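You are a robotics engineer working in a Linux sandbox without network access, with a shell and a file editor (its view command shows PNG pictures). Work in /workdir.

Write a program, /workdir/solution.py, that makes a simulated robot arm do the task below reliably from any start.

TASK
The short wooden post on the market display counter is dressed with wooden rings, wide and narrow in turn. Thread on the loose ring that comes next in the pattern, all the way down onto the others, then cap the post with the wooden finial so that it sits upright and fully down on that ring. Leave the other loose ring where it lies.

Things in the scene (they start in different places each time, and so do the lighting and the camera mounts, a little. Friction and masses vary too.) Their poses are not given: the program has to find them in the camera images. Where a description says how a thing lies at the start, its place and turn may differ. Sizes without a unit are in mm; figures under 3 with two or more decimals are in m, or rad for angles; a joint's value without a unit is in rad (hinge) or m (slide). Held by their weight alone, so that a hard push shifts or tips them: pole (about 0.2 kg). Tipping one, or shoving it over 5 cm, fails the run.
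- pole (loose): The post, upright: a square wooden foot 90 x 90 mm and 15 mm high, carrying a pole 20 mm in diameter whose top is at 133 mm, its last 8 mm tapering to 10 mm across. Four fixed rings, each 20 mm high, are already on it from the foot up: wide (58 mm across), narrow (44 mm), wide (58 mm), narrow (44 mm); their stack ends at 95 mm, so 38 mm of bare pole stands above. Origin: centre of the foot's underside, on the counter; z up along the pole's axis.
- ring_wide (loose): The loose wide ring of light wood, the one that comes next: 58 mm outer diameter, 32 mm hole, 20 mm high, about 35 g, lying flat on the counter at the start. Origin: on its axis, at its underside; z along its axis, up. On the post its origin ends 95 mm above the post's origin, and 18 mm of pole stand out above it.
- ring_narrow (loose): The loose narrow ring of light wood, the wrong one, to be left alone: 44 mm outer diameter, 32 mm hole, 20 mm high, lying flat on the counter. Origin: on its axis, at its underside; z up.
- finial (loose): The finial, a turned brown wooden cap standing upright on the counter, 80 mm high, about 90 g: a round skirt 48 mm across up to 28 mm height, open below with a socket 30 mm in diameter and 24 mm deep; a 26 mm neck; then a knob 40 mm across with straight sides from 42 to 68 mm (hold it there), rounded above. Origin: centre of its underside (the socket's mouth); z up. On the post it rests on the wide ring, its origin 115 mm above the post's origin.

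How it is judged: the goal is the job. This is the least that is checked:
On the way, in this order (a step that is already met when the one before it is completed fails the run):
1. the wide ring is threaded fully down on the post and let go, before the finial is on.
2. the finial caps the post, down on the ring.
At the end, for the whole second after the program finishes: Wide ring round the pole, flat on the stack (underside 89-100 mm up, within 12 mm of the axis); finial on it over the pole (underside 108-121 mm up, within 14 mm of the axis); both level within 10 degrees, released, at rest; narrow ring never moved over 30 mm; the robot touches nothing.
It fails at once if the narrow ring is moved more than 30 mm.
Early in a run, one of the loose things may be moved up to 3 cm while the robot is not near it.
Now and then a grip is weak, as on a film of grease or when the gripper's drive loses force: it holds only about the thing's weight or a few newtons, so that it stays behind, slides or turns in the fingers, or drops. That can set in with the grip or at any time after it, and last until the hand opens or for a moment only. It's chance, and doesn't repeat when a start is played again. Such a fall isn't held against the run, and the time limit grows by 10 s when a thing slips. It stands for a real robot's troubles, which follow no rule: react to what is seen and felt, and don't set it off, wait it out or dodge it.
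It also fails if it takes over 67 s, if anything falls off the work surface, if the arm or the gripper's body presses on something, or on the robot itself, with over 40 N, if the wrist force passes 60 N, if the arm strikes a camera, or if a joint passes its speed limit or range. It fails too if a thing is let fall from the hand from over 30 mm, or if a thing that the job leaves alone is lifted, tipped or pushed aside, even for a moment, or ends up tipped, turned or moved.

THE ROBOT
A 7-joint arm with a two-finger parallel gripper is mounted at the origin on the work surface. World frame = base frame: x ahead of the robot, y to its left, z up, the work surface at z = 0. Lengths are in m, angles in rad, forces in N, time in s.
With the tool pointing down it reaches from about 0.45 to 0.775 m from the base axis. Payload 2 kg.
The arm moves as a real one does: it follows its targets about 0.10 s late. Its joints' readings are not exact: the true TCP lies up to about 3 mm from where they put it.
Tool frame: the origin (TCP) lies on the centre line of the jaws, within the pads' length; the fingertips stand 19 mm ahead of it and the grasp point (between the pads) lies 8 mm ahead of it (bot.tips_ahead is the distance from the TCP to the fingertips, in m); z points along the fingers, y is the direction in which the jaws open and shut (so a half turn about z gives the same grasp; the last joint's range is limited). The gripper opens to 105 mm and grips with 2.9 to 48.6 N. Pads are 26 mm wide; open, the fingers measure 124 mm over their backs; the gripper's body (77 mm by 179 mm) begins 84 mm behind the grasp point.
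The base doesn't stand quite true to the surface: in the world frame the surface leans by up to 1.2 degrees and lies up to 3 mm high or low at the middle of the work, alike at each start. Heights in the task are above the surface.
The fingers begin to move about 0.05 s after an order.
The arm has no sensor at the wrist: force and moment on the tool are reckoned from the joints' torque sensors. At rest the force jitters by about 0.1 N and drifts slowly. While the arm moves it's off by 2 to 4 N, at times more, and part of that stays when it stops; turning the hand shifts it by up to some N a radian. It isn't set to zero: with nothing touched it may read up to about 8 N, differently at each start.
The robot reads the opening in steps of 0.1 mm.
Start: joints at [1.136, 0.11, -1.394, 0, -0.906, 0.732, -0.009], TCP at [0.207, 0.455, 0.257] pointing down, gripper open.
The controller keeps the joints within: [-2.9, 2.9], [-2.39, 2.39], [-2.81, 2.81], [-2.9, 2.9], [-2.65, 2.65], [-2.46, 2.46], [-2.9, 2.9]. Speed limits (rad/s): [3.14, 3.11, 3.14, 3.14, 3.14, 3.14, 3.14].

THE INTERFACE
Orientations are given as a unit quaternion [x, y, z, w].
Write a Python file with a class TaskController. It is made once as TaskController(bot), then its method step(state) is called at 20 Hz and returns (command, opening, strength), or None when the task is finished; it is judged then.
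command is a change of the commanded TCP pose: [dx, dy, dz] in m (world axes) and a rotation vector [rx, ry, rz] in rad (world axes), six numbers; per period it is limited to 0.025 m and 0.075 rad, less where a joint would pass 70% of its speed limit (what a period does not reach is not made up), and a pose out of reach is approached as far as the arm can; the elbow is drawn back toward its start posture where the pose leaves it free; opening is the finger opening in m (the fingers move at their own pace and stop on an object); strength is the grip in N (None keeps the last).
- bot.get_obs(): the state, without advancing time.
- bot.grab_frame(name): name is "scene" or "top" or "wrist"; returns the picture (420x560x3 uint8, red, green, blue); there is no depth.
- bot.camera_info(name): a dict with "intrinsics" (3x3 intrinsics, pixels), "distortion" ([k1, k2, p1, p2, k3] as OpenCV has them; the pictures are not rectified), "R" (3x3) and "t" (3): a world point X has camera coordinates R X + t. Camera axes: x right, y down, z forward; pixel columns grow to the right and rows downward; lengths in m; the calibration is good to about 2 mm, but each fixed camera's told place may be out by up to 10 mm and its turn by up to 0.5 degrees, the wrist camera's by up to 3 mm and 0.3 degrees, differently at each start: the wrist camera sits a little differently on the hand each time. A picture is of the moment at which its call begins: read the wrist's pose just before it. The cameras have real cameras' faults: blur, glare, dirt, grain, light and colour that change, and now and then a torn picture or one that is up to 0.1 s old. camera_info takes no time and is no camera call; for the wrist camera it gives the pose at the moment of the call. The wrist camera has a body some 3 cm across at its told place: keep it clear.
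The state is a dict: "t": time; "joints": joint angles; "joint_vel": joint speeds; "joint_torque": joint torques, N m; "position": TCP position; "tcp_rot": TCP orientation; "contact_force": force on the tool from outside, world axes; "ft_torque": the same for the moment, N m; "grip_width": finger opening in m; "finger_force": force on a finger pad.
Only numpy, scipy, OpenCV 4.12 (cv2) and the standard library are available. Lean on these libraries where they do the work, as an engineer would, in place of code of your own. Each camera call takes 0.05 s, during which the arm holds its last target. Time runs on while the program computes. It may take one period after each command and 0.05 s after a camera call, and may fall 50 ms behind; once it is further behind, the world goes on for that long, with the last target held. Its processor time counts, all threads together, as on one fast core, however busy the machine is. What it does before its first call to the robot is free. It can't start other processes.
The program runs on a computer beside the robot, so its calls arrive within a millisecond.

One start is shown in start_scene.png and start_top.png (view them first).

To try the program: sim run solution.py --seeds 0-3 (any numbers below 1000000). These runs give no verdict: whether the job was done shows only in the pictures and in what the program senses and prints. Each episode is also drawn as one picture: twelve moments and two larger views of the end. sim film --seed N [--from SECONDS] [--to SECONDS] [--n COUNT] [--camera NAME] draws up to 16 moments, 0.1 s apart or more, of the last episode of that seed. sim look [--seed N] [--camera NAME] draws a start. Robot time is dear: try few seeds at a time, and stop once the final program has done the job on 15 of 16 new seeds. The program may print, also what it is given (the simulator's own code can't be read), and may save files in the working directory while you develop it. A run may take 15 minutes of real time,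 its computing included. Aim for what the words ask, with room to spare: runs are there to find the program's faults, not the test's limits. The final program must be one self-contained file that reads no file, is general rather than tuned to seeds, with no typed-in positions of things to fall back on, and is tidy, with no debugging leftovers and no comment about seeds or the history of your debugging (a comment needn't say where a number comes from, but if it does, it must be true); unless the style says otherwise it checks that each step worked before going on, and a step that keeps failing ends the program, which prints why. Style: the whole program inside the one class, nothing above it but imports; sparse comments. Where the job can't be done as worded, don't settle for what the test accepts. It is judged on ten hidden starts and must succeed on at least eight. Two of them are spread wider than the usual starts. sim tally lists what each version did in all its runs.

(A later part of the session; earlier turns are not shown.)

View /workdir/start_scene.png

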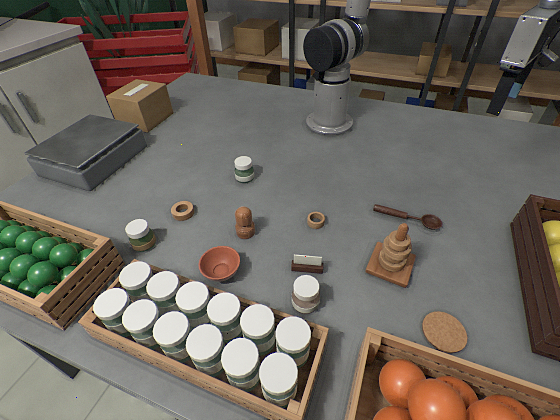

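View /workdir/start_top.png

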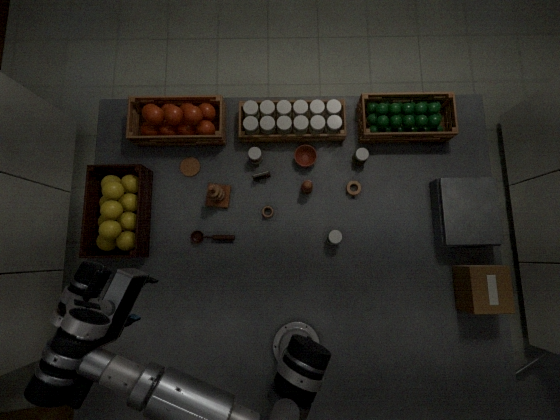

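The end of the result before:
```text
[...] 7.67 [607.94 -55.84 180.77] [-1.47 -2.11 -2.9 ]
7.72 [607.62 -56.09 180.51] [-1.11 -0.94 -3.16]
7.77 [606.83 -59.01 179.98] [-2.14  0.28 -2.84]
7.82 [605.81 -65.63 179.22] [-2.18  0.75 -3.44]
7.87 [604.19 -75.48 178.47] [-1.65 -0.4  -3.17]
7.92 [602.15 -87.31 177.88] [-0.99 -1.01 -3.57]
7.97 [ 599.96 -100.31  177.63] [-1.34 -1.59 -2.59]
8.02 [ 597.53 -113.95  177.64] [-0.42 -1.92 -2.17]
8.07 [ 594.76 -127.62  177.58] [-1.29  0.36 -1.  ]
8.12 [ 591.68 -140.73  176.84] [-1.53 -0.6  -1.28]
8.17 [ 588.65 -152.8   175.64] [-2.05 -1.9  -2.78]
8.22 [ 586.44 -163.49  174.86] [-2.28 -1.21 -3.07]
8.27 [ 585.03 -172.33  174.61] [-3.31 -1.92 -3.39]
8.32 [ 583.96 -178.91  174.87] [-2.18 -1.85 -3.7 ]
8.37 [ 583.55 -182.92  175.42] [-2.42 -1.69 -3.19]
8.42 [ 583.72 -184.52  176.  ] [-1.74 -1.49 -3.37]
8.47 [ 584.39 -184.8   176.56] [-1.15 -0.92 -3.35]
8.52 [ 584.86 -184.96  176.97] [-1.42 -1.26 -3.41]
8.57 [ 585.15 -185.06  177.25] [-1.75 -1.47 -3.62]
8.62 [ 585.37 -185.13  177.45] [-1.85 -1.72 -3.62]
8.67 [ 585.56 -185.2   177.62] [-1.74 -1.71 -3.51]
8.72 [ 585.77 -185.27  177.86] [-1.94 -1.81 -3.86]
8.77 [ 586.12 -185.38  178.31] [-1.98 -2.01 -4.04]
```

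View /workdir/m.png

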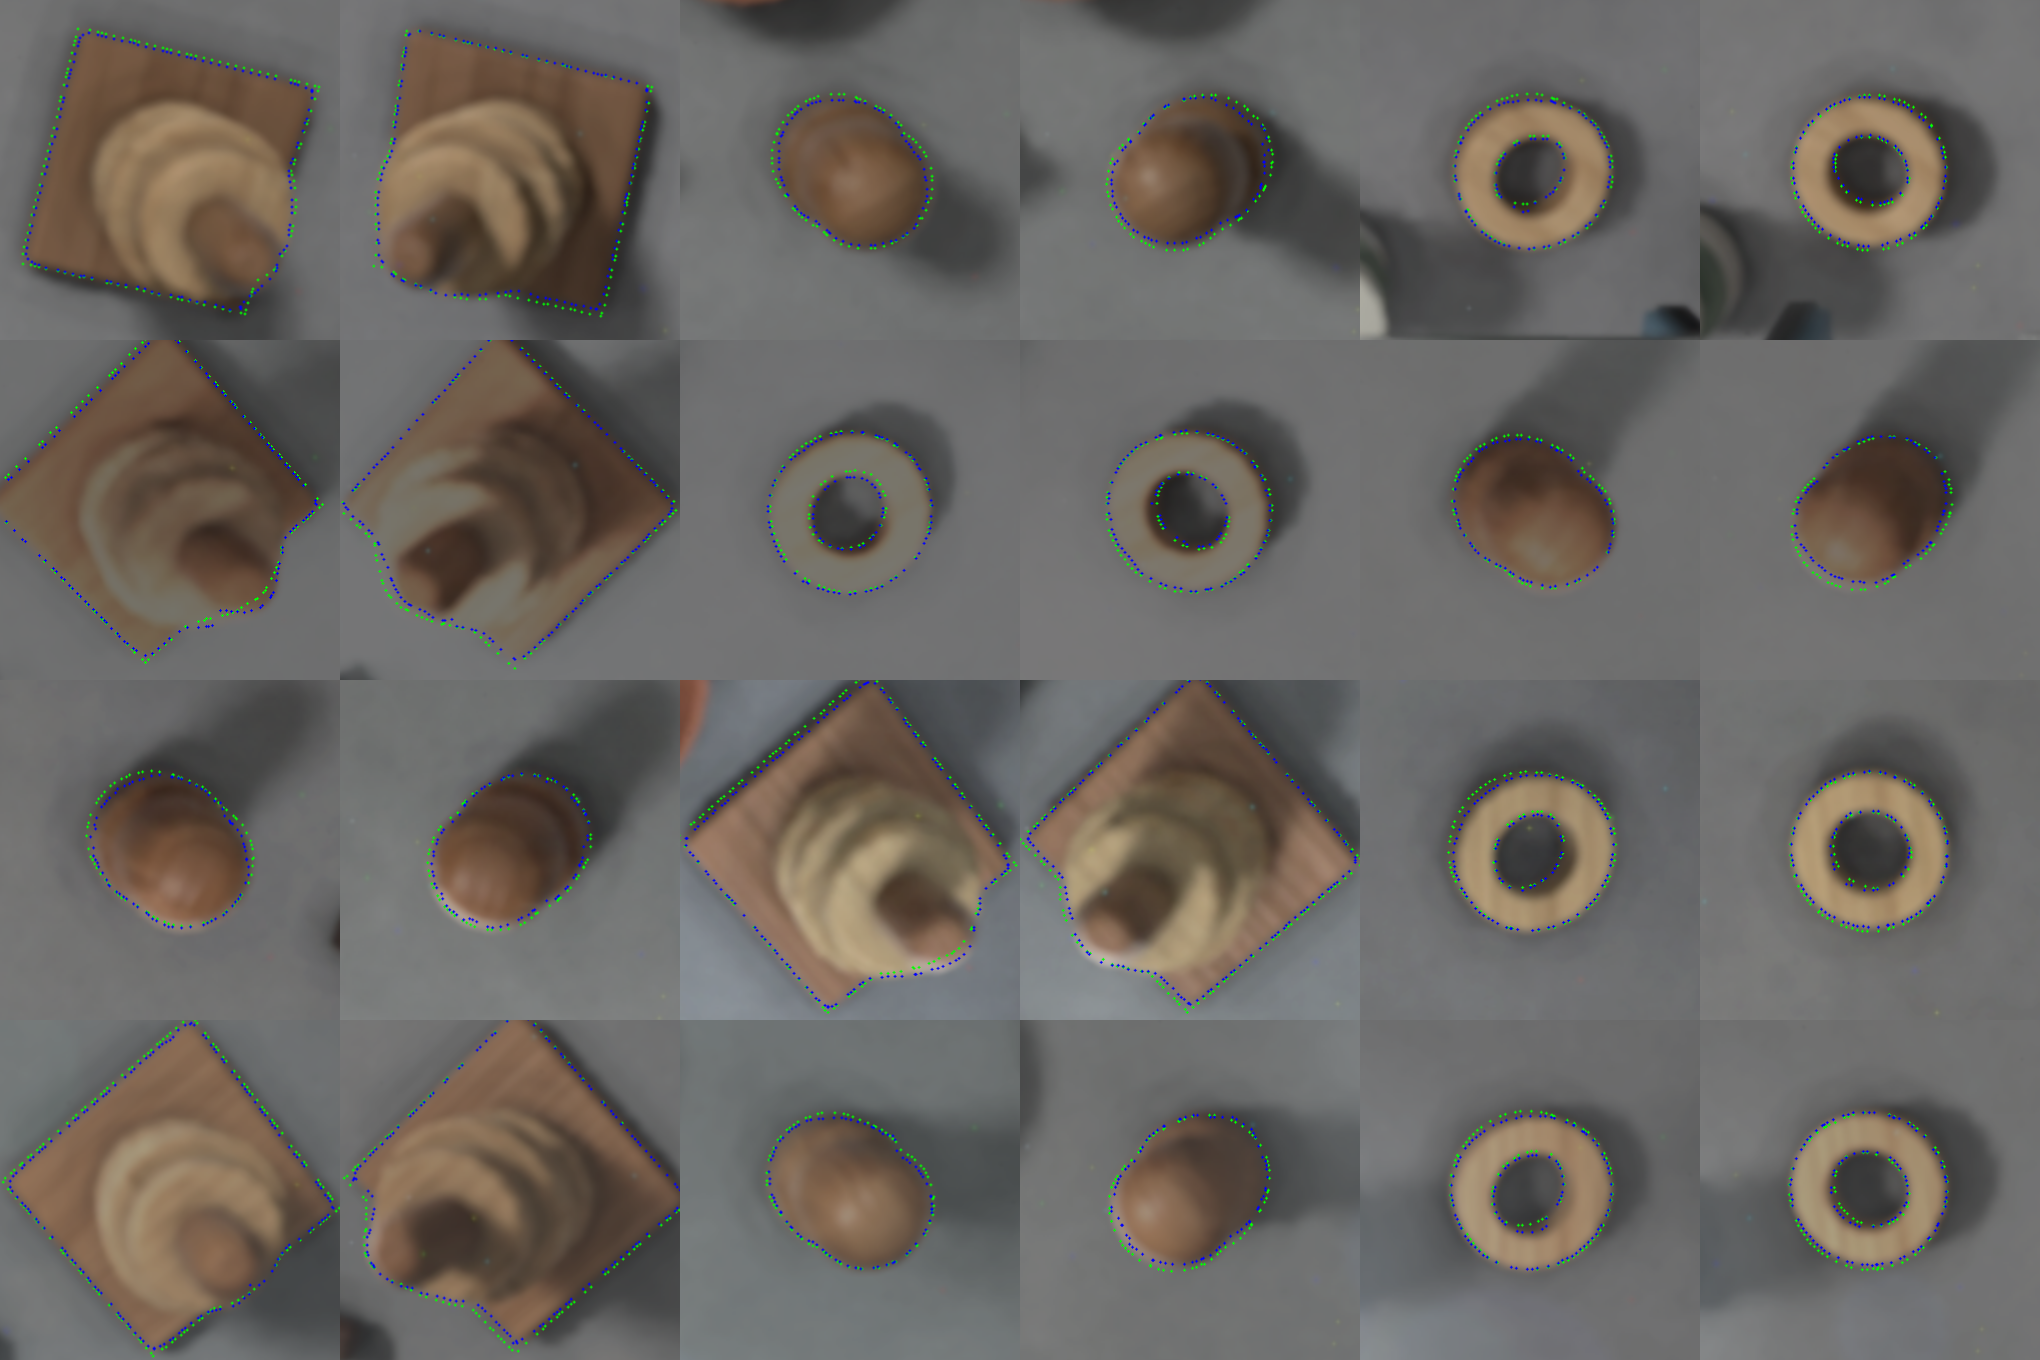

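```bash
cd /workdir; cat > solution.py <<'E'
import cv2
import numpy as np
from scipy import ndimage
from scipy.optimize import least_squares
from scipy.spatial.transform import Rotation


class TaskController:
    """Threads the wide ring on the post and caps it with the finial.

    The fixed cameras find the parts and the wrist camera measures them, both by their outlines.
    A hand pose is [x, y, z, yaw, pitch]; a part's pose is (origin, rotation matrix).
    """

    class Retry(Exception):
        """A step went wrong and may be tried again."""

    # Turned shapes as convex pieces, each a list of (radius, height).
    STACK = [[(.029, .015), (.029, .035)], [(.022, .035), (.022, .055)],
             [(.029, .055), (.029, .075)], [(.022, .075), (.022, .095)],
             [(.010, .095), (.010, .125), (.005, .133)]]
    PIECES = {
        "ring": [[(.029, 0), (.029, .020)]],
        "finial": [[(.023, 0), (.024, .003), (.024, .024), (.021, .028)],
                   [(.013, .028), (.013, .042)],
                   [(.020, .042), (.020, .068), (.017, .074), (.011, .0785), (.003, .080)]],
        "post": STACK,
        "ringed post": STACK + [[(.029, .095), (.029, .115)]],
    }
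    BORE = .016
    POLE_TOP = .133
    HEIGHT = {"ring": .020, "finial": .080}
    WIDTH = {"ring": .058, "finial": .040}
    GRIP_AT = {"ring": .015, "finial": .053}
    SEAT = {"ring": .095, "finial": .115}
    ONTO = {"ring": "post", "finial": "ringed post"}

    DT = .05
    GRASP_AHEAD = .008
    STRENGTH = 25.
    OPEN = .105
    LOOK_Z = .18
    REACH = (.45, .76)
    CLEAR_ROWS = 220  # lower rows of the wrist picture show the hand
    ATTEMPTS = 4
    UP = np.array([0., 0., 1.])

    def __init__(self, bot):
        cv2.setNumThreads(1)
        self.bot = bot
        self.build_models()
        self.opening = self.OPEN
        self.held = None
        self.spots = {}
        self.post = None
        self.script = self.run()

    def step(self, state):
        command = next(self.script, None)
        return None if command is None else (command, self.opening, self.STRENGTH)

    # ---- the job ----

    def run(self):
        position, rot = self.hand()
        self.pose = np.r_[position, np.arctan2(-rot[1, 0], -rot[0, 0]), 0]
        self.home = self.pose.copy()
        try:
            self.survey(("post", "ring", "finial"))
            self.post = yield from self.find("post")
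            for kind in ("ring", "finial"):
                yield from self.mount(kind)
            print("done: ring and finial are on the post")
        except self.Retry as why:
            print("stopped:", why)

    def mount(self, kind):
        for _ in range(self.ATTEMPTS):
            over_post = False
            try:
                part = yield from self.find(kind)
                yield from self.pick(kind, part)
                yield from self.carry(kind)
                over_post = True
                yield from self.thread(kind)
            except self.Retry as why:
                print(f"{kind}: {why}")
            yield from self.let_go()
            if over_post and (yield from self.is_mounted(kind)):
                return
        raise self.Retry(f"the {kind} is not on the post after {self.ATTEMPTS} attempts")

    def find(self, kind):
        """Measures a part where it was last seen, or else where the fixed cameras now see it."""
        for fresh in (False, True):
            if fresh:
                yield from self.move(self.home)
                self.survey((kind,))
            for spot in self.spots[kind][:2 if fresh else 1]:
                part = yield from self.measure(kind, spot)
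                if part is not None:
                    self.spots[kind] = [part[0]]
                    return part
        raise self.Retry(f"cannot find the {kind}")

    def measure(self, kind, spot):
        views = []
        for pose in self.viewpoints(spot, self.LOOK_Z):
            yield from self.move(pose)
            views.append(self.look("wrist"))
        start, score = self.lock(views, kind, spot)
        lean = .015 if kind == "post" else 1e-4
        part, quality = self.fit(views, kind, start, [.02, .02, .02, lean, lean, .2])
        good = score > .6 and quality > .5 and abs(part[0][2]) < .015
        return part if good else None

    def pick(self, kind, part):
        grip = part[0] + part[1][:, 2] * self.GRIP_AT[kind]
        self.opening = self.WIDTH[kind] + .020
        self.picked_at = np.r_[grip + self.UP * self.GRASP_AHEAD, self.grasp_yaw(kind, part), 0]
        yield from self.move(self.raised(self.picked_at, self.LOOK_Z - .02), settle=0)
        yield from self.move(self.raised(self.picked_at, self.picked_at[2] + .05), settle=2)
        if (yield from self.lower(self.picked_at, .07, 8.)):
            raise self.Retry("the fingers met something on the way down")
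        yield from self.settle(3)
        yield from self.jaws(0.)
        if abs(self.bot.get_obs()["grip_width"] - self.WIDTH[kind]) > .004:
            raise self.Retry("the grasp missed")
        self.held = kind
        position, rot = self.hand()
        centred = part[0] - rot[:, 1] * (rot[:, 1] @ (part[0] - position))
        seen, _ = self.fit([self.look("wrist")], kind, (centred, part[1]),
                           [.004, .004, 1e-4, 1e-4, 1e-4, 1e-4])
        self.hold = rot.T @ (seen[0] - position), rot.T @ seen[1]
        yield from self.move(self.raised(self.pose, self.pose[2] + .03), speed=.15, settle=2)
        yield from self.check_hold(kind)

    def carry(self, kind):
        yaw = self.easy_yaw(self.post[0], .07)
        aim = self.pose_on_post(self.POLE_TOP + .025, yaw)
        yield from self.move(self.raised(self.pose, aim[2]), settle=0)
        yield from self.move(self.shifted(aim, .07, 0), speed=.35)

    def thread(self, kind):
        yaw = self.pose[3]
        for _ in range(3):
            view = yield from self.check_hold(kind)
            self.track_post([view], self.ONTO[kind])
            yield from self.move(self.pose_on_post(self.POLE_TOP + .02, yaw), speed=.2)
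            seat = self.pose_on_post(self.SEAT[kind], yaw)
            yield from self.lower(self.pose_on_post(self.SEAT[kind] - .005, yaw), .03, 4.)
            if self.hand()[0][2] < seat[2] + .006:
                return
            print(f"{kind}: stopped short of its seat, aiming again")
            aim = self.pose_on_post(self.POLE_TOP + .025, yaw)
            yield from self.move(self.raised(self.pose, aim[2]), speed=.1, settle=0)
            yield from self.move(self.shifted(aim, .07, 0), speed=.2)
        yield from self.put_back()
        raise self.Retry("it does not go over the pole")

    def check_hold(self, kind):
        """Allows for a small slide in the fingers; after a larger shift the part is set down."""
        view = self.look("wrist")
        before = self.held_pose()
        seen, quality = self.fit([view], kind, before, [2e-4, 2e-4, .02, 1e-4, 1e-4, 1e-4], reach=14)
        slide = seen[0] - before[0]
        if quality < .4 or np.linalg.norm(slide) > .006:
            yield from self.put_back()
            raise self.Retry("it shifted in the fingers")
        self.hold = self.hold[0] + self.hand()[1].T @ slide, self.hold[1]
        return view

    def put_back(self):
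        yield from self.move(self.raised(self.picked_at, self.pose[2]), speed=.35, settle=0)
        yield from self.move(self.raised(self.pose, min(self.pose[2], self.picked_at[2] + .04)))
        yield from self.lower(self.picked_at, .04, 4.)

    def let_go(self):
        if self.opening == 0:
            self.held = None
            yield from self.jaws(max(self.bot.get_obs()["grip_width"], self.gripped) + .022)
        top = max(self.LOOK_Z, self.pose[2] + .07 * (self.pose[2] < .2))
        yield from self.move(self.raised(self.pose, top), speed=.3, settle=0)
        self.opening = self.OPEN

    def is_mounted(self, kind):
        """Looks from two sides for wood where only the mounted part can put it."""
        origin = self.post[0]
        views = []
        for pose in self.viewpoints(origin, self.SEAT[kind] + self.HEIGHT[kind] + .06):
            yield from self.move(pose)
            views.append(self.look("wrist"))
        self.track_post(views, "ringed post")
        origin, rot = self.post
        shares = []
        for view in views:
            added = self.cover(view, kind, (origin + rot[:, 2] * self.SEAT[kind], rot), 0)
            added &= ~self.cover(view, self.ONTO[kind], self.post, 4)
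            added[self.CLEAR_ROWS:] = False
            shares.append((view["wood"][added] > .2).sum() / max(added.sum(), 1))
        return min(shares) > .35

    def track_post(self, views, kind):
        start, score = self.lock(views, kind, self.post[0], [self.post[1]])
        post, quality = self.fit(views, kind, start, [.02, .02, 2e-4, 1e-4, 1e-4, .2])
        if score > .55 and quality > .4:
            self.post = post

    # ---- choosing poses ----

    def pose_on_post(self, height, yaw):
        """The hand pose that puts the held part's origin on the pole's axis at this height."""
        pose = np.array([0, 0, 0, yaw, self.pose[4]])
        pose[:3] = self.post[0] + self.post[1][:, 2] * height - self.attitude(pose) @ self.hold[0]
        return pose

    def viewpoints(self, spot, z):
        centre = np.array([spot[0], spot[1], z, self.easy_yaw(spot, .03, .08), 0])
        poses = [self.shifted(centre, .03, side) for side in (.06, -.09)]
        return sorted(poses, key=lambda pose: np.linalg.norm(pose[:2] - self.pose[:2]))

    def yaw_options(self, spot):
        """Yaws that the last joint allows at a spot, and how far it has to turn for each."""
        twists = np.radians(np.arange(-120, 121, 10))
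        twist = self.pose[3] - np.arctan2(self.pose[1], self.pose[0])
        return np.arctan2(spot[1], spot[0]) + twists, abs(twists - twist) + .2 * abs(twists)

    def easy_yaw(self, spot, back, side=0.):
        yaws, cost = self.yaw_options(spot)
        for i, yaw in enumerate(yaws):
            for offset in (side, -side):
                radius = np.hypot(*self.shifted(np.r_[spot, yaw, 0], back, offset)[:2])
                cost[i] += 15 * abs(radius - np.clip(radius, *self.REACH))
        return yaws[cost.argmin()]

    def grasp_yaw(self, kind, part):
        """Keeps the fingers off whatever stands near and the gripper's body off the post."""
        yaws, cost = self.yaw_options(part[0])
        x, y = np.mgrid[-.02:.021:.004, .004:.037:.004].reshape(2, -1)
        y = y + self.WIDTH[kind] / 2
        fingers = np.c_[np.r_[x, x], np.r_[y, -y], np.zeros(2 * len(x))]
        maps = [self.clutter(view, kind, part) for view in self.last_views]
        for i, yaw in enumerate(yaws):
            rot = self.turn(yaw)
            places = part[0] + fingers @ rot.T + self.UP * (self.GRIP_AT[kind] - .005)
            cost[i] += 10 * np.mean([self.sample(m, self.project(view, places)).mean()
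                                     for view, m in zip(self.last_views, maps)])
            gap = np.maximum(abs(rot.T @ (self.post[0] - part[0]))[:2] - [.05, .09], 0)
            cost[i] += 300 * max(.05 - np.linalg.norm(gap), 0)
        return yaws[cost.argmin()]

    def shifted(self, pose, back, side):
        return pose + np.r_[self.turn(pose[3]) @ [-back, side, 0], 0, 0]

    @staticmethod
    def raised(pose, z):
        return np.r_[pose[:2], z, pose[3:]]

    @staticmethod
    def turn(yaw):
        return Rotation.from_euler("z", yaw).as_matrix()

    @staticmethod
    def attitude(pose):
        return Rotation.from_euler("ZY", [pose[3], np.pi + pose[4]]).as_matrix()

    # ---- moving ----

    def hand(self):
        state = self.bot.get_obs()
        return np.array(state["position"]), Rotation.from_quat(state["tcp_rot"]).as_matrix()

    def held_pose(self):
        position, rot = self.hand()
        return position + rot @ self.hold[0], rot @ self.hold[1]

    def tick(self, pose, trim=0.):
        """Commands one period of motion, and notices when the held part is lost."""
        spin = Rotation.from_matrix(self.attitude(pose) @ self.attitude(self.pose).T).as_rotvec()
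        command = np.r_[pose[:3] - self.pose[:3], spin] + trim
        self.pose = pose
        yield command
        if self.held and self.bot.get_obs()["grip_width"] < self.gripped - .004:
            self.spots[self.held] = [self.held_pose()[0] * [1, 1, 0]]
            self.held = None
            raise self.Retry("it slipped out of the fingers")

    def error(self, pose):
        position, rot = self.hand()
        return np.r_[pose[:3] - position, Rotation.from_matrix(self.attitude(pose) @ rot.T).as_rotvec()]

    def move(self, goal, speed=.45, settle=5):
        """Moves smoothly, on an arc round the base."""
        def polar(pose):
            return np.r_[np.hypot(*pose[:2]), np.arctan2(pose[1], pose[0]), pose[2:]]

        a, b = polar(self.pose), polar(goal)
        d = b - a
        length = np.linalg.norm([d[0], d[1] * max(a[0], b[0]), d[2]])
        angle = max(np.linalg.norm(d[3:]), abs(d[3] - d[1]))
        duration = max(np.pi / 2 * max(length / speed, angle / 1.4), 1.7 * np.sqrt(length))
        for s in np.linspace(0, np.pi, int(duration / self.DT) + 2)[1:]:
            q = a + d * (1 - np.cos(s)) / 2
            yield from self.tick(np.r_[q[0] * np.cos(q[1]), q[0] * np.sin(q[1]), q[2:]])
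        yield from self.settle(settle)

    def settle(self, periods):
        for i in range(periods):
            yield from self.tick(self.pose, .15 * self.error(self.pose) * (i >= 2))

    def lower(self, goal, speed, limit):
        """Goes down in a straight line, trimming sideways error; True if contact stopped it."""
        count = int(abs(goal[2] - self.pose[2]) / speed / self.DT) + 1
        forces = []
        for pose in list(np.linspace(self.pose, goal, count + 1)[1:]) + [goal] * 3:
            yield from self.tick(pose, self.error(self.pose) * [.15, .15, 0, .1, .1, .1])
            forces.append(self.bot.get_obs()["contact_force"][2])
            if len(forces) > 6 and forces[-1] - np.median(forces[-14:-3]) > limit:
                yield from self.tick(self.raised(pose, self.hand()[0][2]))
                return True
        return False

    def jaws(self, opening):
        self.opening = opening
        widths = []
        while len(widths) < 5 or (np.ptp(widths[-3:]) > .0003 and len(widths) < 30):
            yield from self.tick(self.pose)
            widths.append(self.bot.get_obs()["grip_width"])
        if opening == 0:
            self.gripped = widths[-1]

    # ---- shape models ----

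    @staticmethod
    def circle(radius, z, count=32):
        a = np.linspace(0, 2 * np.pi, count, endpoint=False)
        return np.c_[radius * np.cos(a), radius * np.sin(a), np.full(count, z)]

    def build_models(self):
        """Convex solids for drawing each part, and points on its skin for fitting its outline."""
        self.solids, self.skin = {}, {}
        self.bore = [self.circle(self.BORE, z, 60) for z in (0, self.HEIGHT["ring"])]
        run = np.linspace(-.045, .045, 60)
        foot = np.array([[*xy, z] for u in run for e in (-.045, .045) for xy in ((u, e), (e, u))
                         for z in (0, .015)])
        for kind, pieces in self.PIECES.items():
            self.solids[kind] = [np.vstack([self.circle(*p) for p in piece]) for piece in pieces]
            # A threaded ring may lie off centre, so it is left out of the post's skin.
            skin = [self.circle(r, z, 90) for piece in pieces[:len(self.STACK)]
                    for a, b in zip(piece, piece[1:])
                    for r, z in np.linspace(a, b, int(np.hypot(*np.subtract(a, b)) / .002) + 2)]
            if kind == "ring":
                skin += self.bore
            elif kind != "finial":
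                skin.append(foot)
                self.solids[kind].append(foot[(abs(foot[:, :2]) == .045).all(1)])
            self.skin[kind] = np.vstack(skin)

    @staticmethod
    def project(view, points):
        h = points @ view["P"][:, :3].T + view["P"][:, 3]
        return h[..., :2] / h[..., 2:]

    @staticmethod
    def sample(image, pixels):
        return ndimage.map_coordinates(image, [pixels[..., 1], pixels[..., 0]], order=1)

    def silhouette(self, view, kind, part, pad):
        """The part's outline as a soft patch, and the patch's corner in the picture."""
        def pixels(points):
            return self.project(view, points @ part[1].T + part[0])

        def fill(shapes):
            mask = np.zeros(size[::-1] * 4, np.uint8)
            for shape in shapes:
                hull = cv2.convexHull(np.round((shape - corner) * 4 + 1.5).astype(np.int32))
                cv2.fillConvexPoly(mask, hull, 255)
            return mask

        shapes = [pixels(solid) for solid in self.solids[kind]]
        corner = np.floor(np.vstack(shapes).min(0) - pad).astype(int)
        size = np.ceil(np.vstack(shapes).max(0) + pad).astype(int) - corner
        mask = fill(shapes)
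        if kind == "ring":
            mask &= ~(fill([pixels(self.bore[0])]) & fill([pixels(self.bore[1])]))
        return cv2.resize(mask, tuple(size), interpolation=cv2.INTER_AREA) / np.float32(255), corner

    def cover(self, view, kind, part, margin):
        patch, corner = self.silhouette(view, kind, part, 1)
        mask = cv2.warpAffine(patch, np.c_[np.eye(2), corner], view["wood"].shape[::-1])
        return cv2.dilate(mask, self.disc(margin)) > .5

    @staticmethod
    def disc(radius):
        return cv2.getStructuringElement(cv2.MORPH_ELLIPSE, (2 * radius + 1,) * 2)

    # ---- seeing ----

    def look(self, camera):
        info = self.bot.camera_info(camera)
        a, b, c = (self.bot.grab_frame(camera) for _ in range(3))
        median = np.maximum(np.minimum(a, b), np.minimum(np.maximum(a, b), c))
        return self.develop(camera, info, median)

    def develop(self, camera, info, image):
        """Rectifies a picture and balances it on the grey counter, against which wood is warm."""
        close = camera == "wrist"
        matrix = np.array(info["intrinsics"])
        if close:
            image = cv2.medianBlur(image, 3)
        image = cv2.undistort(image, matrix, np.array(info["distortion"])).astype(np.float32)
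        counter = image[:self.CLEAR_ROWS:4, ::4] if close else image[100:300:4, 140:420:4]
        image /= np.median(counter.reshape(-1, 3), 0) + 1e-3
        image = cv2.GaussianBlur(image, (0, 0), 1. if close else .7)
        red, blue = image[..., 0], image[..., 2]
        wood = np.clip(np.log((red + .15) / (blue + .15)), 0, .5 if close else .8)
        return {"P": matrix @ np.c_[info["R"], info["t"]], "image": image, "wood": wood,
                "warm": red - blue, "pad": 8 if close else 4}

    def clutter(self, view, kind, part):
        """Marks what is too coloured, bright or dark to be the counter, except the part itself."""
        grey = view["image"].mean(2)
        colour = np.ptp(view["image"], axis=2) / (grey + .15)
        marks = np.clip(np.maximum.reduce([colour * 8 - .8, grey * 5 - 6, 2.5 - grey * 5]), 0, 1)
        marks[self.cover(view, kind, part, 6)] = 0
        marks[self.CLEAR_ROWS:] = .1
        return marks

    def match(self, view, kind, rot, places):
        """Normalised correlation of the part's silhouette with the picture at each of the places."""
        centre = places.mean(0)
        patch, corner = self.silhouette(view, kind, (centre, rot), view["pad"])
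        middle = rot @ self.skin[kind].mean(0)
        at = self.project(view, places + middle) - self.project(view, centre + middle) + corner
        low = np.floor(at.min(0)).astype(int)
        size = np.ceil(at.max(0)).astype(int) + patch.shape[::-1] + 1 - low
        window = cv2.warpAffine(view["wood"], np.c_[np.eye(2), -low].astype(float), tuple(size),
                                flags=cv2.INTER_NEAREST)
        patch = cv2.GaussianBlur(patch, (0, 0), 1.)
        zone = cv2.dilate((patch > .5).astype(np.float32), self.disc(view["pad"]))
        count = zone.sum()
        patch = (patch - (patch * zone).sum() / count) * zone
        product, total, squares = (cv2.matchTemplate(a, b, cv2.TM_CCORR) for a, b in (
            (window, patch / np.linalg.norm(patch)), (window, zone), (window * window, zone)))
        spread = np.sqrt(np.maximum(squares - total ** 2 / count, 0) + count * .03 ** 2)
        return self.sample(product / spread, at - low)

    def turns(self, kind, step):
        return [self.turn(a) for a in (np.radians(range(0, 90, step)) if kind == "post" else [0])]

    def survey(self, kinds):
        """Notes the two likeliest places of each part, from both fixed cameras."""
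        views = [self.look("top"), self.look("scene")]
        grid = np.mgrid[.25:.849:.004, -.5:.499:.004, 0:1].reshape(3, 150, 250).transpose(1, 2, 0)
        for kind in kinds:
            total = np.zeros(grid.shape[:2])
            for view in views:
                scores = np.zeros_like(total)
                for i, j in np.ndindex(6, 10):
                    tile = np.s_[25 * i:25 * i + 25, 25 * j:25 * j + 25]
                    scores[tile].flat = np.max([self.match(view, kind, rot, grid[tile].reshape(-1, 3))
                                                for rot in self.turns(kind, 30)], 0)
                # The maximum filter absorbs the error in the cameras' told places.
                total += ndimage.maximum_filter(scores, 7) + .1 * ndimage.gaussian_filter(scores, 2)
            self.spots[kind] = []
            for _ in range(2):
                spot = grid.reshape(-1, 3)[total.argmax()]
                self.spots[kind].append(spot)
                total[np.linalg.norm(grid - spot, axis=2) < .05] = 0

    def lock(self, views, kind, spot, rots=None):
        """The best match near a spot in the wrist views, as a start for the fit."""
        self.last_views = views
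        places = spot + np.mgrid[-.06:.061:.002, -.06:.061:.002, 0:1].reshape(3, -1).T
        rots = rots or self.turns(kind, 15)
        scores = np.array([np.mean([self.match(view, kind, rot, places) for view in views], 0)
                           for rot in rots])
        i, j = np.unravel_index(scores.argmax(), scores.shape)
        return (places[j], rots[i]), scores[i, j]

    def outline(self, view, kind, part):
        """Skin points on the part's outline, with their pixels and outward normals."""
        patch, corner = self.silhouette(view, kind, part, 5)
        patch = cv2.GaussianBlur(patch, (0, 0), 1.2)
        pixels = self.project(view, self.skin[kind] @ part[1].T + part[0])
        depth = self.sample(patch, pixels - corner)
        clear = (pixels > 8).all(1) & (pixels < [view["wood"].shape[1] - 8, self.CLEAR_ROWS]).all(1)
        keep = np.flatnonzero((depth < .66) & clear)
        keep = keep[np.argsort(depth[keep])]
        keep = keep[np.unique(pixels[keep] // 4 @ [1, 1000], return_index=True)[1]]
        normals = -np.stack([self.sample(g, pixels[keep] - corner) for g in np.gradient(patch)[::-1]], 1)
        normals /= np.linalg.norm(normals, axis=1, keepdims=True) + 1e-9
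        return self.skin[kind][keep], pixels[keep], normals

    def edges(self, view, pixels, normals, reach):
        """Where the wood ends along each normal, and whether it clearly does."""
        steps = np.arange(-reach - 2, reach + 2.1, .5)
        profiles = self.sample(view["warm"], pixels[:, None] + steps[:, None] * normals[:, None])
        fall = -ndimage.gaussian_filter1d(profiles, 2, axis=1, order=1, mode="nearest")
        peak = fall[:, 3:-3].argmax(1) + 3
        a, b, c = (fall[np.arange(len(peak)), peak + k] for k in (-1, 0, 1))
        offset = steps[peak] + .25 * (a - c) / np.minimum(a - 2 * b + c, -1e-9)
        return pixels + offset[:, None] * normals, (b > a) & (b > c) & (b > .003)

    def fit(self, views, kind, start, freedom, reach=8):
        """Fits the outline to the edges seen; returns the pose and the share of it that agrees.

        freedom is the expected shift and turn from start. A last unknown is the edges' bias.
        """
        def posed(q):
            return start[0] + q[:3], Rotation.from_rotvec(q[3:6]).as_matrix() @ start[1]

        def residuals(q):
            origin, rot = posed(q)
            misses = [((self.project(view, points @ rot.T + origin) - seen) * normals).sum(1) + q[6]
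                      for view, points, seen, normals in pairs]
            return np.concatenate(misses + [q / scale])

        def robust(z):
            rho = np.array([np.log1p(z), 1 / (1 + z), -1 / (1 + z) ** 2])
            rho[:, -7:] = z[-7:], np.ones(7), np.zeros(7)
            return rho

        scale = np.r_[freedom, .15]
        q = np.zeros(7)
        for span in (reach, reach, 5, 4):
            pairs, count = [], 0
            for view in views:
                points, pixels, normals = self.outline(view, kind, posed(q))
                seen, found = self.edges(view, pixels, normals, span)
                pairs.append((view, points[found], seen[found], normals[found]))
                count += len(points)
            result = least_squares(residuals, q, loss=robust, f_scale=span / 4, x_scale="jac", max_nfev=12)
            q = result.x
        return posed(q), (abs(result.fun[:-7]) < 2).sum() / max(count, 10)
E
cat > wrap.py <<'E'

import pickle, time
np.set_printoptions(precision=1,suppress=True,linewidth=170)
Base=TaskController
class TaskController(Base):
    def __init__(s,bot):
        s.L=dict(st=[],im=[],fit=[]); s.fn='d/r_%d.pkl'%time.time_ns(); print(s.fn); s.ph=''
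        Base.__init__(s,bot)
    def T(s): return '%.1f'%s.bot.get_obs()['t']
    def step(s,st):
        r=Base.step(s,st); s.L['st'].append((st,s.pose.copy(),s.ph,s.held))
        if r is None or 66.5<st['t']<66.6: pickle.dump(s.L,open(s.fn,'wb'))
        return r
    def develop(s,c,info,im):
        v=Base.develop(s,c,info,im); v['id']=len(s.L['im']); s.L['im'].append((c,info,im,s.bot.get_obs())); return v
    def lock(s,*a,**k):
        r=Base.lock(s,*a,**k); s.sc=r[1]; return r
    sc=0
    def fit(s,views,kind,start,fr,*a,**k):
        r=Base.fit(s,views,kind,start,fr,*a,**k)
        s.L['fit'].append(([v['id'] for v in views],kind,start,fr,k,r,s.held))
        print(s.T(),'fit',kind,len(views),r[0][0]*1000,'d',(r[0][0]-start[0])*1000,'ax',r[0][1][:,2]*100,'q %.2f lock %.2f'%(r[1],s.sc)); s.sc=0
        return r
    def lower(s,goal,sp,lim):
        s.ph='lower'; r=yield from Base.lower(s,goal,sp,lim); s.ph=''
        print(s.T(),'lower',r,'left',s.error(goal)[:3]*-1000,'j7 %.2f'%s.bot.get_obs()['joints'][6]); return r
    def is_mounted(s,k):
        r=yield from Base.is_mounted(s,k); print(s.T(),'mounted',r); return r
E
cat > go.sh <<'E'
(sed 's/^        return min(shares)/        print("shares",np.array(shares)*100); return min(shares)/' solution.py; cat wrap.py) > dev.py
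sim run dev.py --seeds $1 | tee -a runs.log
E
bash go.sh 0-1
```

```text
seed 0: ran (61.51 s, 1.21 s of it while the program computed)
  peaks (forces smoothed over 0.04 s; joint_speed as a share of its limit): {'wrist_N': 17.53, 'joint_speed': 0.27}
  printed:
    d/r_1799213385053675785.pkl
    4.6 fit post 2 [587.4  64.1  -1.9] d [-0.6  2.1 -1.9] ax [  0.1  -2.  100. ] q 0.78 lock 0.75
    6.5 fit ring 2 [554.9 -85.6   1. ] d [-1.1  0.4  1. ] ax [ -0.  -0. 100.] q 0.98 lock 0.74
    8.7 lower False left [-1.2 -0.6 -1.1] j7 -0.36
    9.4 fit ring 1 [554.2 -86.1   1. ] d [-0.9 -0.1  0. ] ax [ -0.  -0. 100.] q 1.00 lock 0.00
    10.0 fit ring 1 [556.8 -86.1  30.4] d [ 0.3 -0.4 -3.3] ax [ -0.6   0.2 100. ] q 1.00 lock 0.00
    11.6 fit ring 1 [524.3  31.4 158. ] d [-0.3  0.3  2. ] ax [ -0.2   0.1 100. ] q 1.00 lock 0.00
    11.6 fit post 1 [587.9  62.2  -1.9] d [0.5 0.1 0. ] ax [  0.1  -2.  100. ] q 0.98 lock 0.81
    14.5 lower True left [ 0.2 -1.1  7.9] j7 -0.36
    17.4 fit ringed post 2 [587.2  63.3  -1.6] d [-0.7  1.1  0.4] ax [  0.1  -2.  100. ] q 0.78 lock 0.73
    shares [92.6  1. ]
    17.4 mounted False
    19.4 fit ring 2 [581.3 -41.2   1.1] d [4.3 2.4 0.2] ax [  0.   0. 100.] q 0.00 lock 0.01
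    26.2 fit ring 2 [667.2 415.8  -6.8] d [-0.8 -0.2 -6.8] ax [ -0.  -0. 100.] q 0.30 lock 0.41
    30.3 fit ring 2 [ 494.1 -308.5   19.2] d [ 4.1 -0.5 19.2] ax [  0.  -0. 100.] q 0.34 lock 0.40
    ring: cannot find the ring
    35.5 fit ring 2 [667.5 415.6  -8.1] d [-0.5 -0.4 -8.1] ax [ -0.  -0. 100.] q 0.33 lock 0.41
    40.9 fit ring 2 [666.9 415.7  -7.3] d [-1.1 -0.3 -7.3] ax [ -0.  -0. 100.] q 0.31 lock 0.40
    45.0 fit ring 2 [ 493.9 -308.6   18.8] d [ 3.9 -0.6 18.8] ax [  0.  -0. 100.] q 0.33 lock 0.40
    ring: cannot find the ring
    50.2 fit ring 2 [667.7 415.3  -9.1] d [-0.3 -0.7 -9.1] ax [ -0.  -0. 100.] q 0.31 lock 0.41
    55.7 fit ring 2 [667.4 415.8  -8. ] d [-0.6 -0.2 -8. ] ax [ -0.  -0. 100.] q 0.31 lock 0.40
    59.8 fit ring 2 [ 493.6 -308.7   18.4] d [ 3.6 -0.7 18.4] ax [  0.  -0. 100.] q 0.37 lock 0.40
    ring: cannot find the ring
    stopped: the ring is not on the post after 4 attempts
seed 1: ran (33.52 s, 1.02 s of it while the program computed)
  peaks (forces smoothed over 0.04 s; joint_speed as a share of its limit): {'wrist_N': 15.23, 'joint_speed': 0.22}
  printed:
    d/r_1799213385059356972.pkl
    5.1 fit post 2 [652.2 -63.3   0.3] d [0.2 0.7 0.3] ax [-3.  -1.4 99.9] q 0.80 lock 0.84
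    7.2 fit ring 2 [ 549.  -326.9    0.1] d [-1.   1.1  0.1] ax [  0.  -0. 100.] q 0.94 lock 0.92
    9.4 lower False left [-1.2  0.  -1.2] j7 -0.36
    10.0 fit ring 1 [ 549.  -324.2    0.1] d [ 0.1  3.5 -0. ] ax [  0.  -0. 100.] q 0.83 lock 0.00
    10.6 fit ring 1 [ 551.5 -324.8   28.5] d [ 0.  -0.6 -4.6] ax [ -0.5   0.3 100. ] q 0.94 lock 0.00
    12.8 fit ring 1 [579.9 -81.8 162.8] d [-0.1  0.   4.6] ax [ -0.1   0.  100. ] q 1.00 lock 0.00
    12.8 fit post 1 [651.5 -65.1   0.2] d [-0.7  0.2 -0.1] ax [-3.  -1.4 99.9] q 0.97 lock 0.88
    15.7 lower True left [-0.1 -1.3  8.1] j7 -0.37
    18.6 fit ringed post 2 [651.3 -63.9   0.5] d [-0.2  1.2  0.3] ax [-3.  -1.4 99.9] q 0.76 lock 0.90
    shares [95.9 74.9]
    18.6 mounted True
    21.2 fit finial 2 [604.7 226.    2.3] d [ 0.7 -0.   2.3] ax [ -0.   0. 100.] q 0.94 lock 0.91
    23.2 lower False left [-0.8 -0.5 -1.2] j7 -0.53
    23.9 fit finial 1 [602.7 227.2   2.3] d [-2.2  1.3 -0. ] ax [ -0.   0. 100.] q 0.98 lock 0.00
    24.4 fit finial 1 [605.3 227.9  30.9] d [ 0.5 -0.1 -4.1] ax [ -0.5  -0.2 100. ] q 1.00 lock 0.00
    27.1 fit finial 1 [582.7 -95.  162.3] d [-0.2  0.1  3.8] ax [ -0.2  -0.1 100. ] q 1.00 lock 0.00
    27.1 fit ringed post 1 [651.  -65.9   0.5] d [-0.3  0.  -0.1] ax [-3.  -1.4 99.9] q 0.96 lock 0.94
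    29.3 lower True left [0.1 0.1 6. ] j7 -0.54
    32.1 fit ringed post 2 [650.5 -64.8   0.6] d [-0.5 -0.9  0.1] ax [-3.  -1.4 99.9] q 0.94 lock 0.75
    shares [90.2 71.8]
    32.1 mounted True
    done: ring and finial are on the post
seed 0 drawn, picture: /workdir/pics/film_23_0.png
seed 1 drawn, picture: /workdir/pics/film_23_1.png
2 run
```

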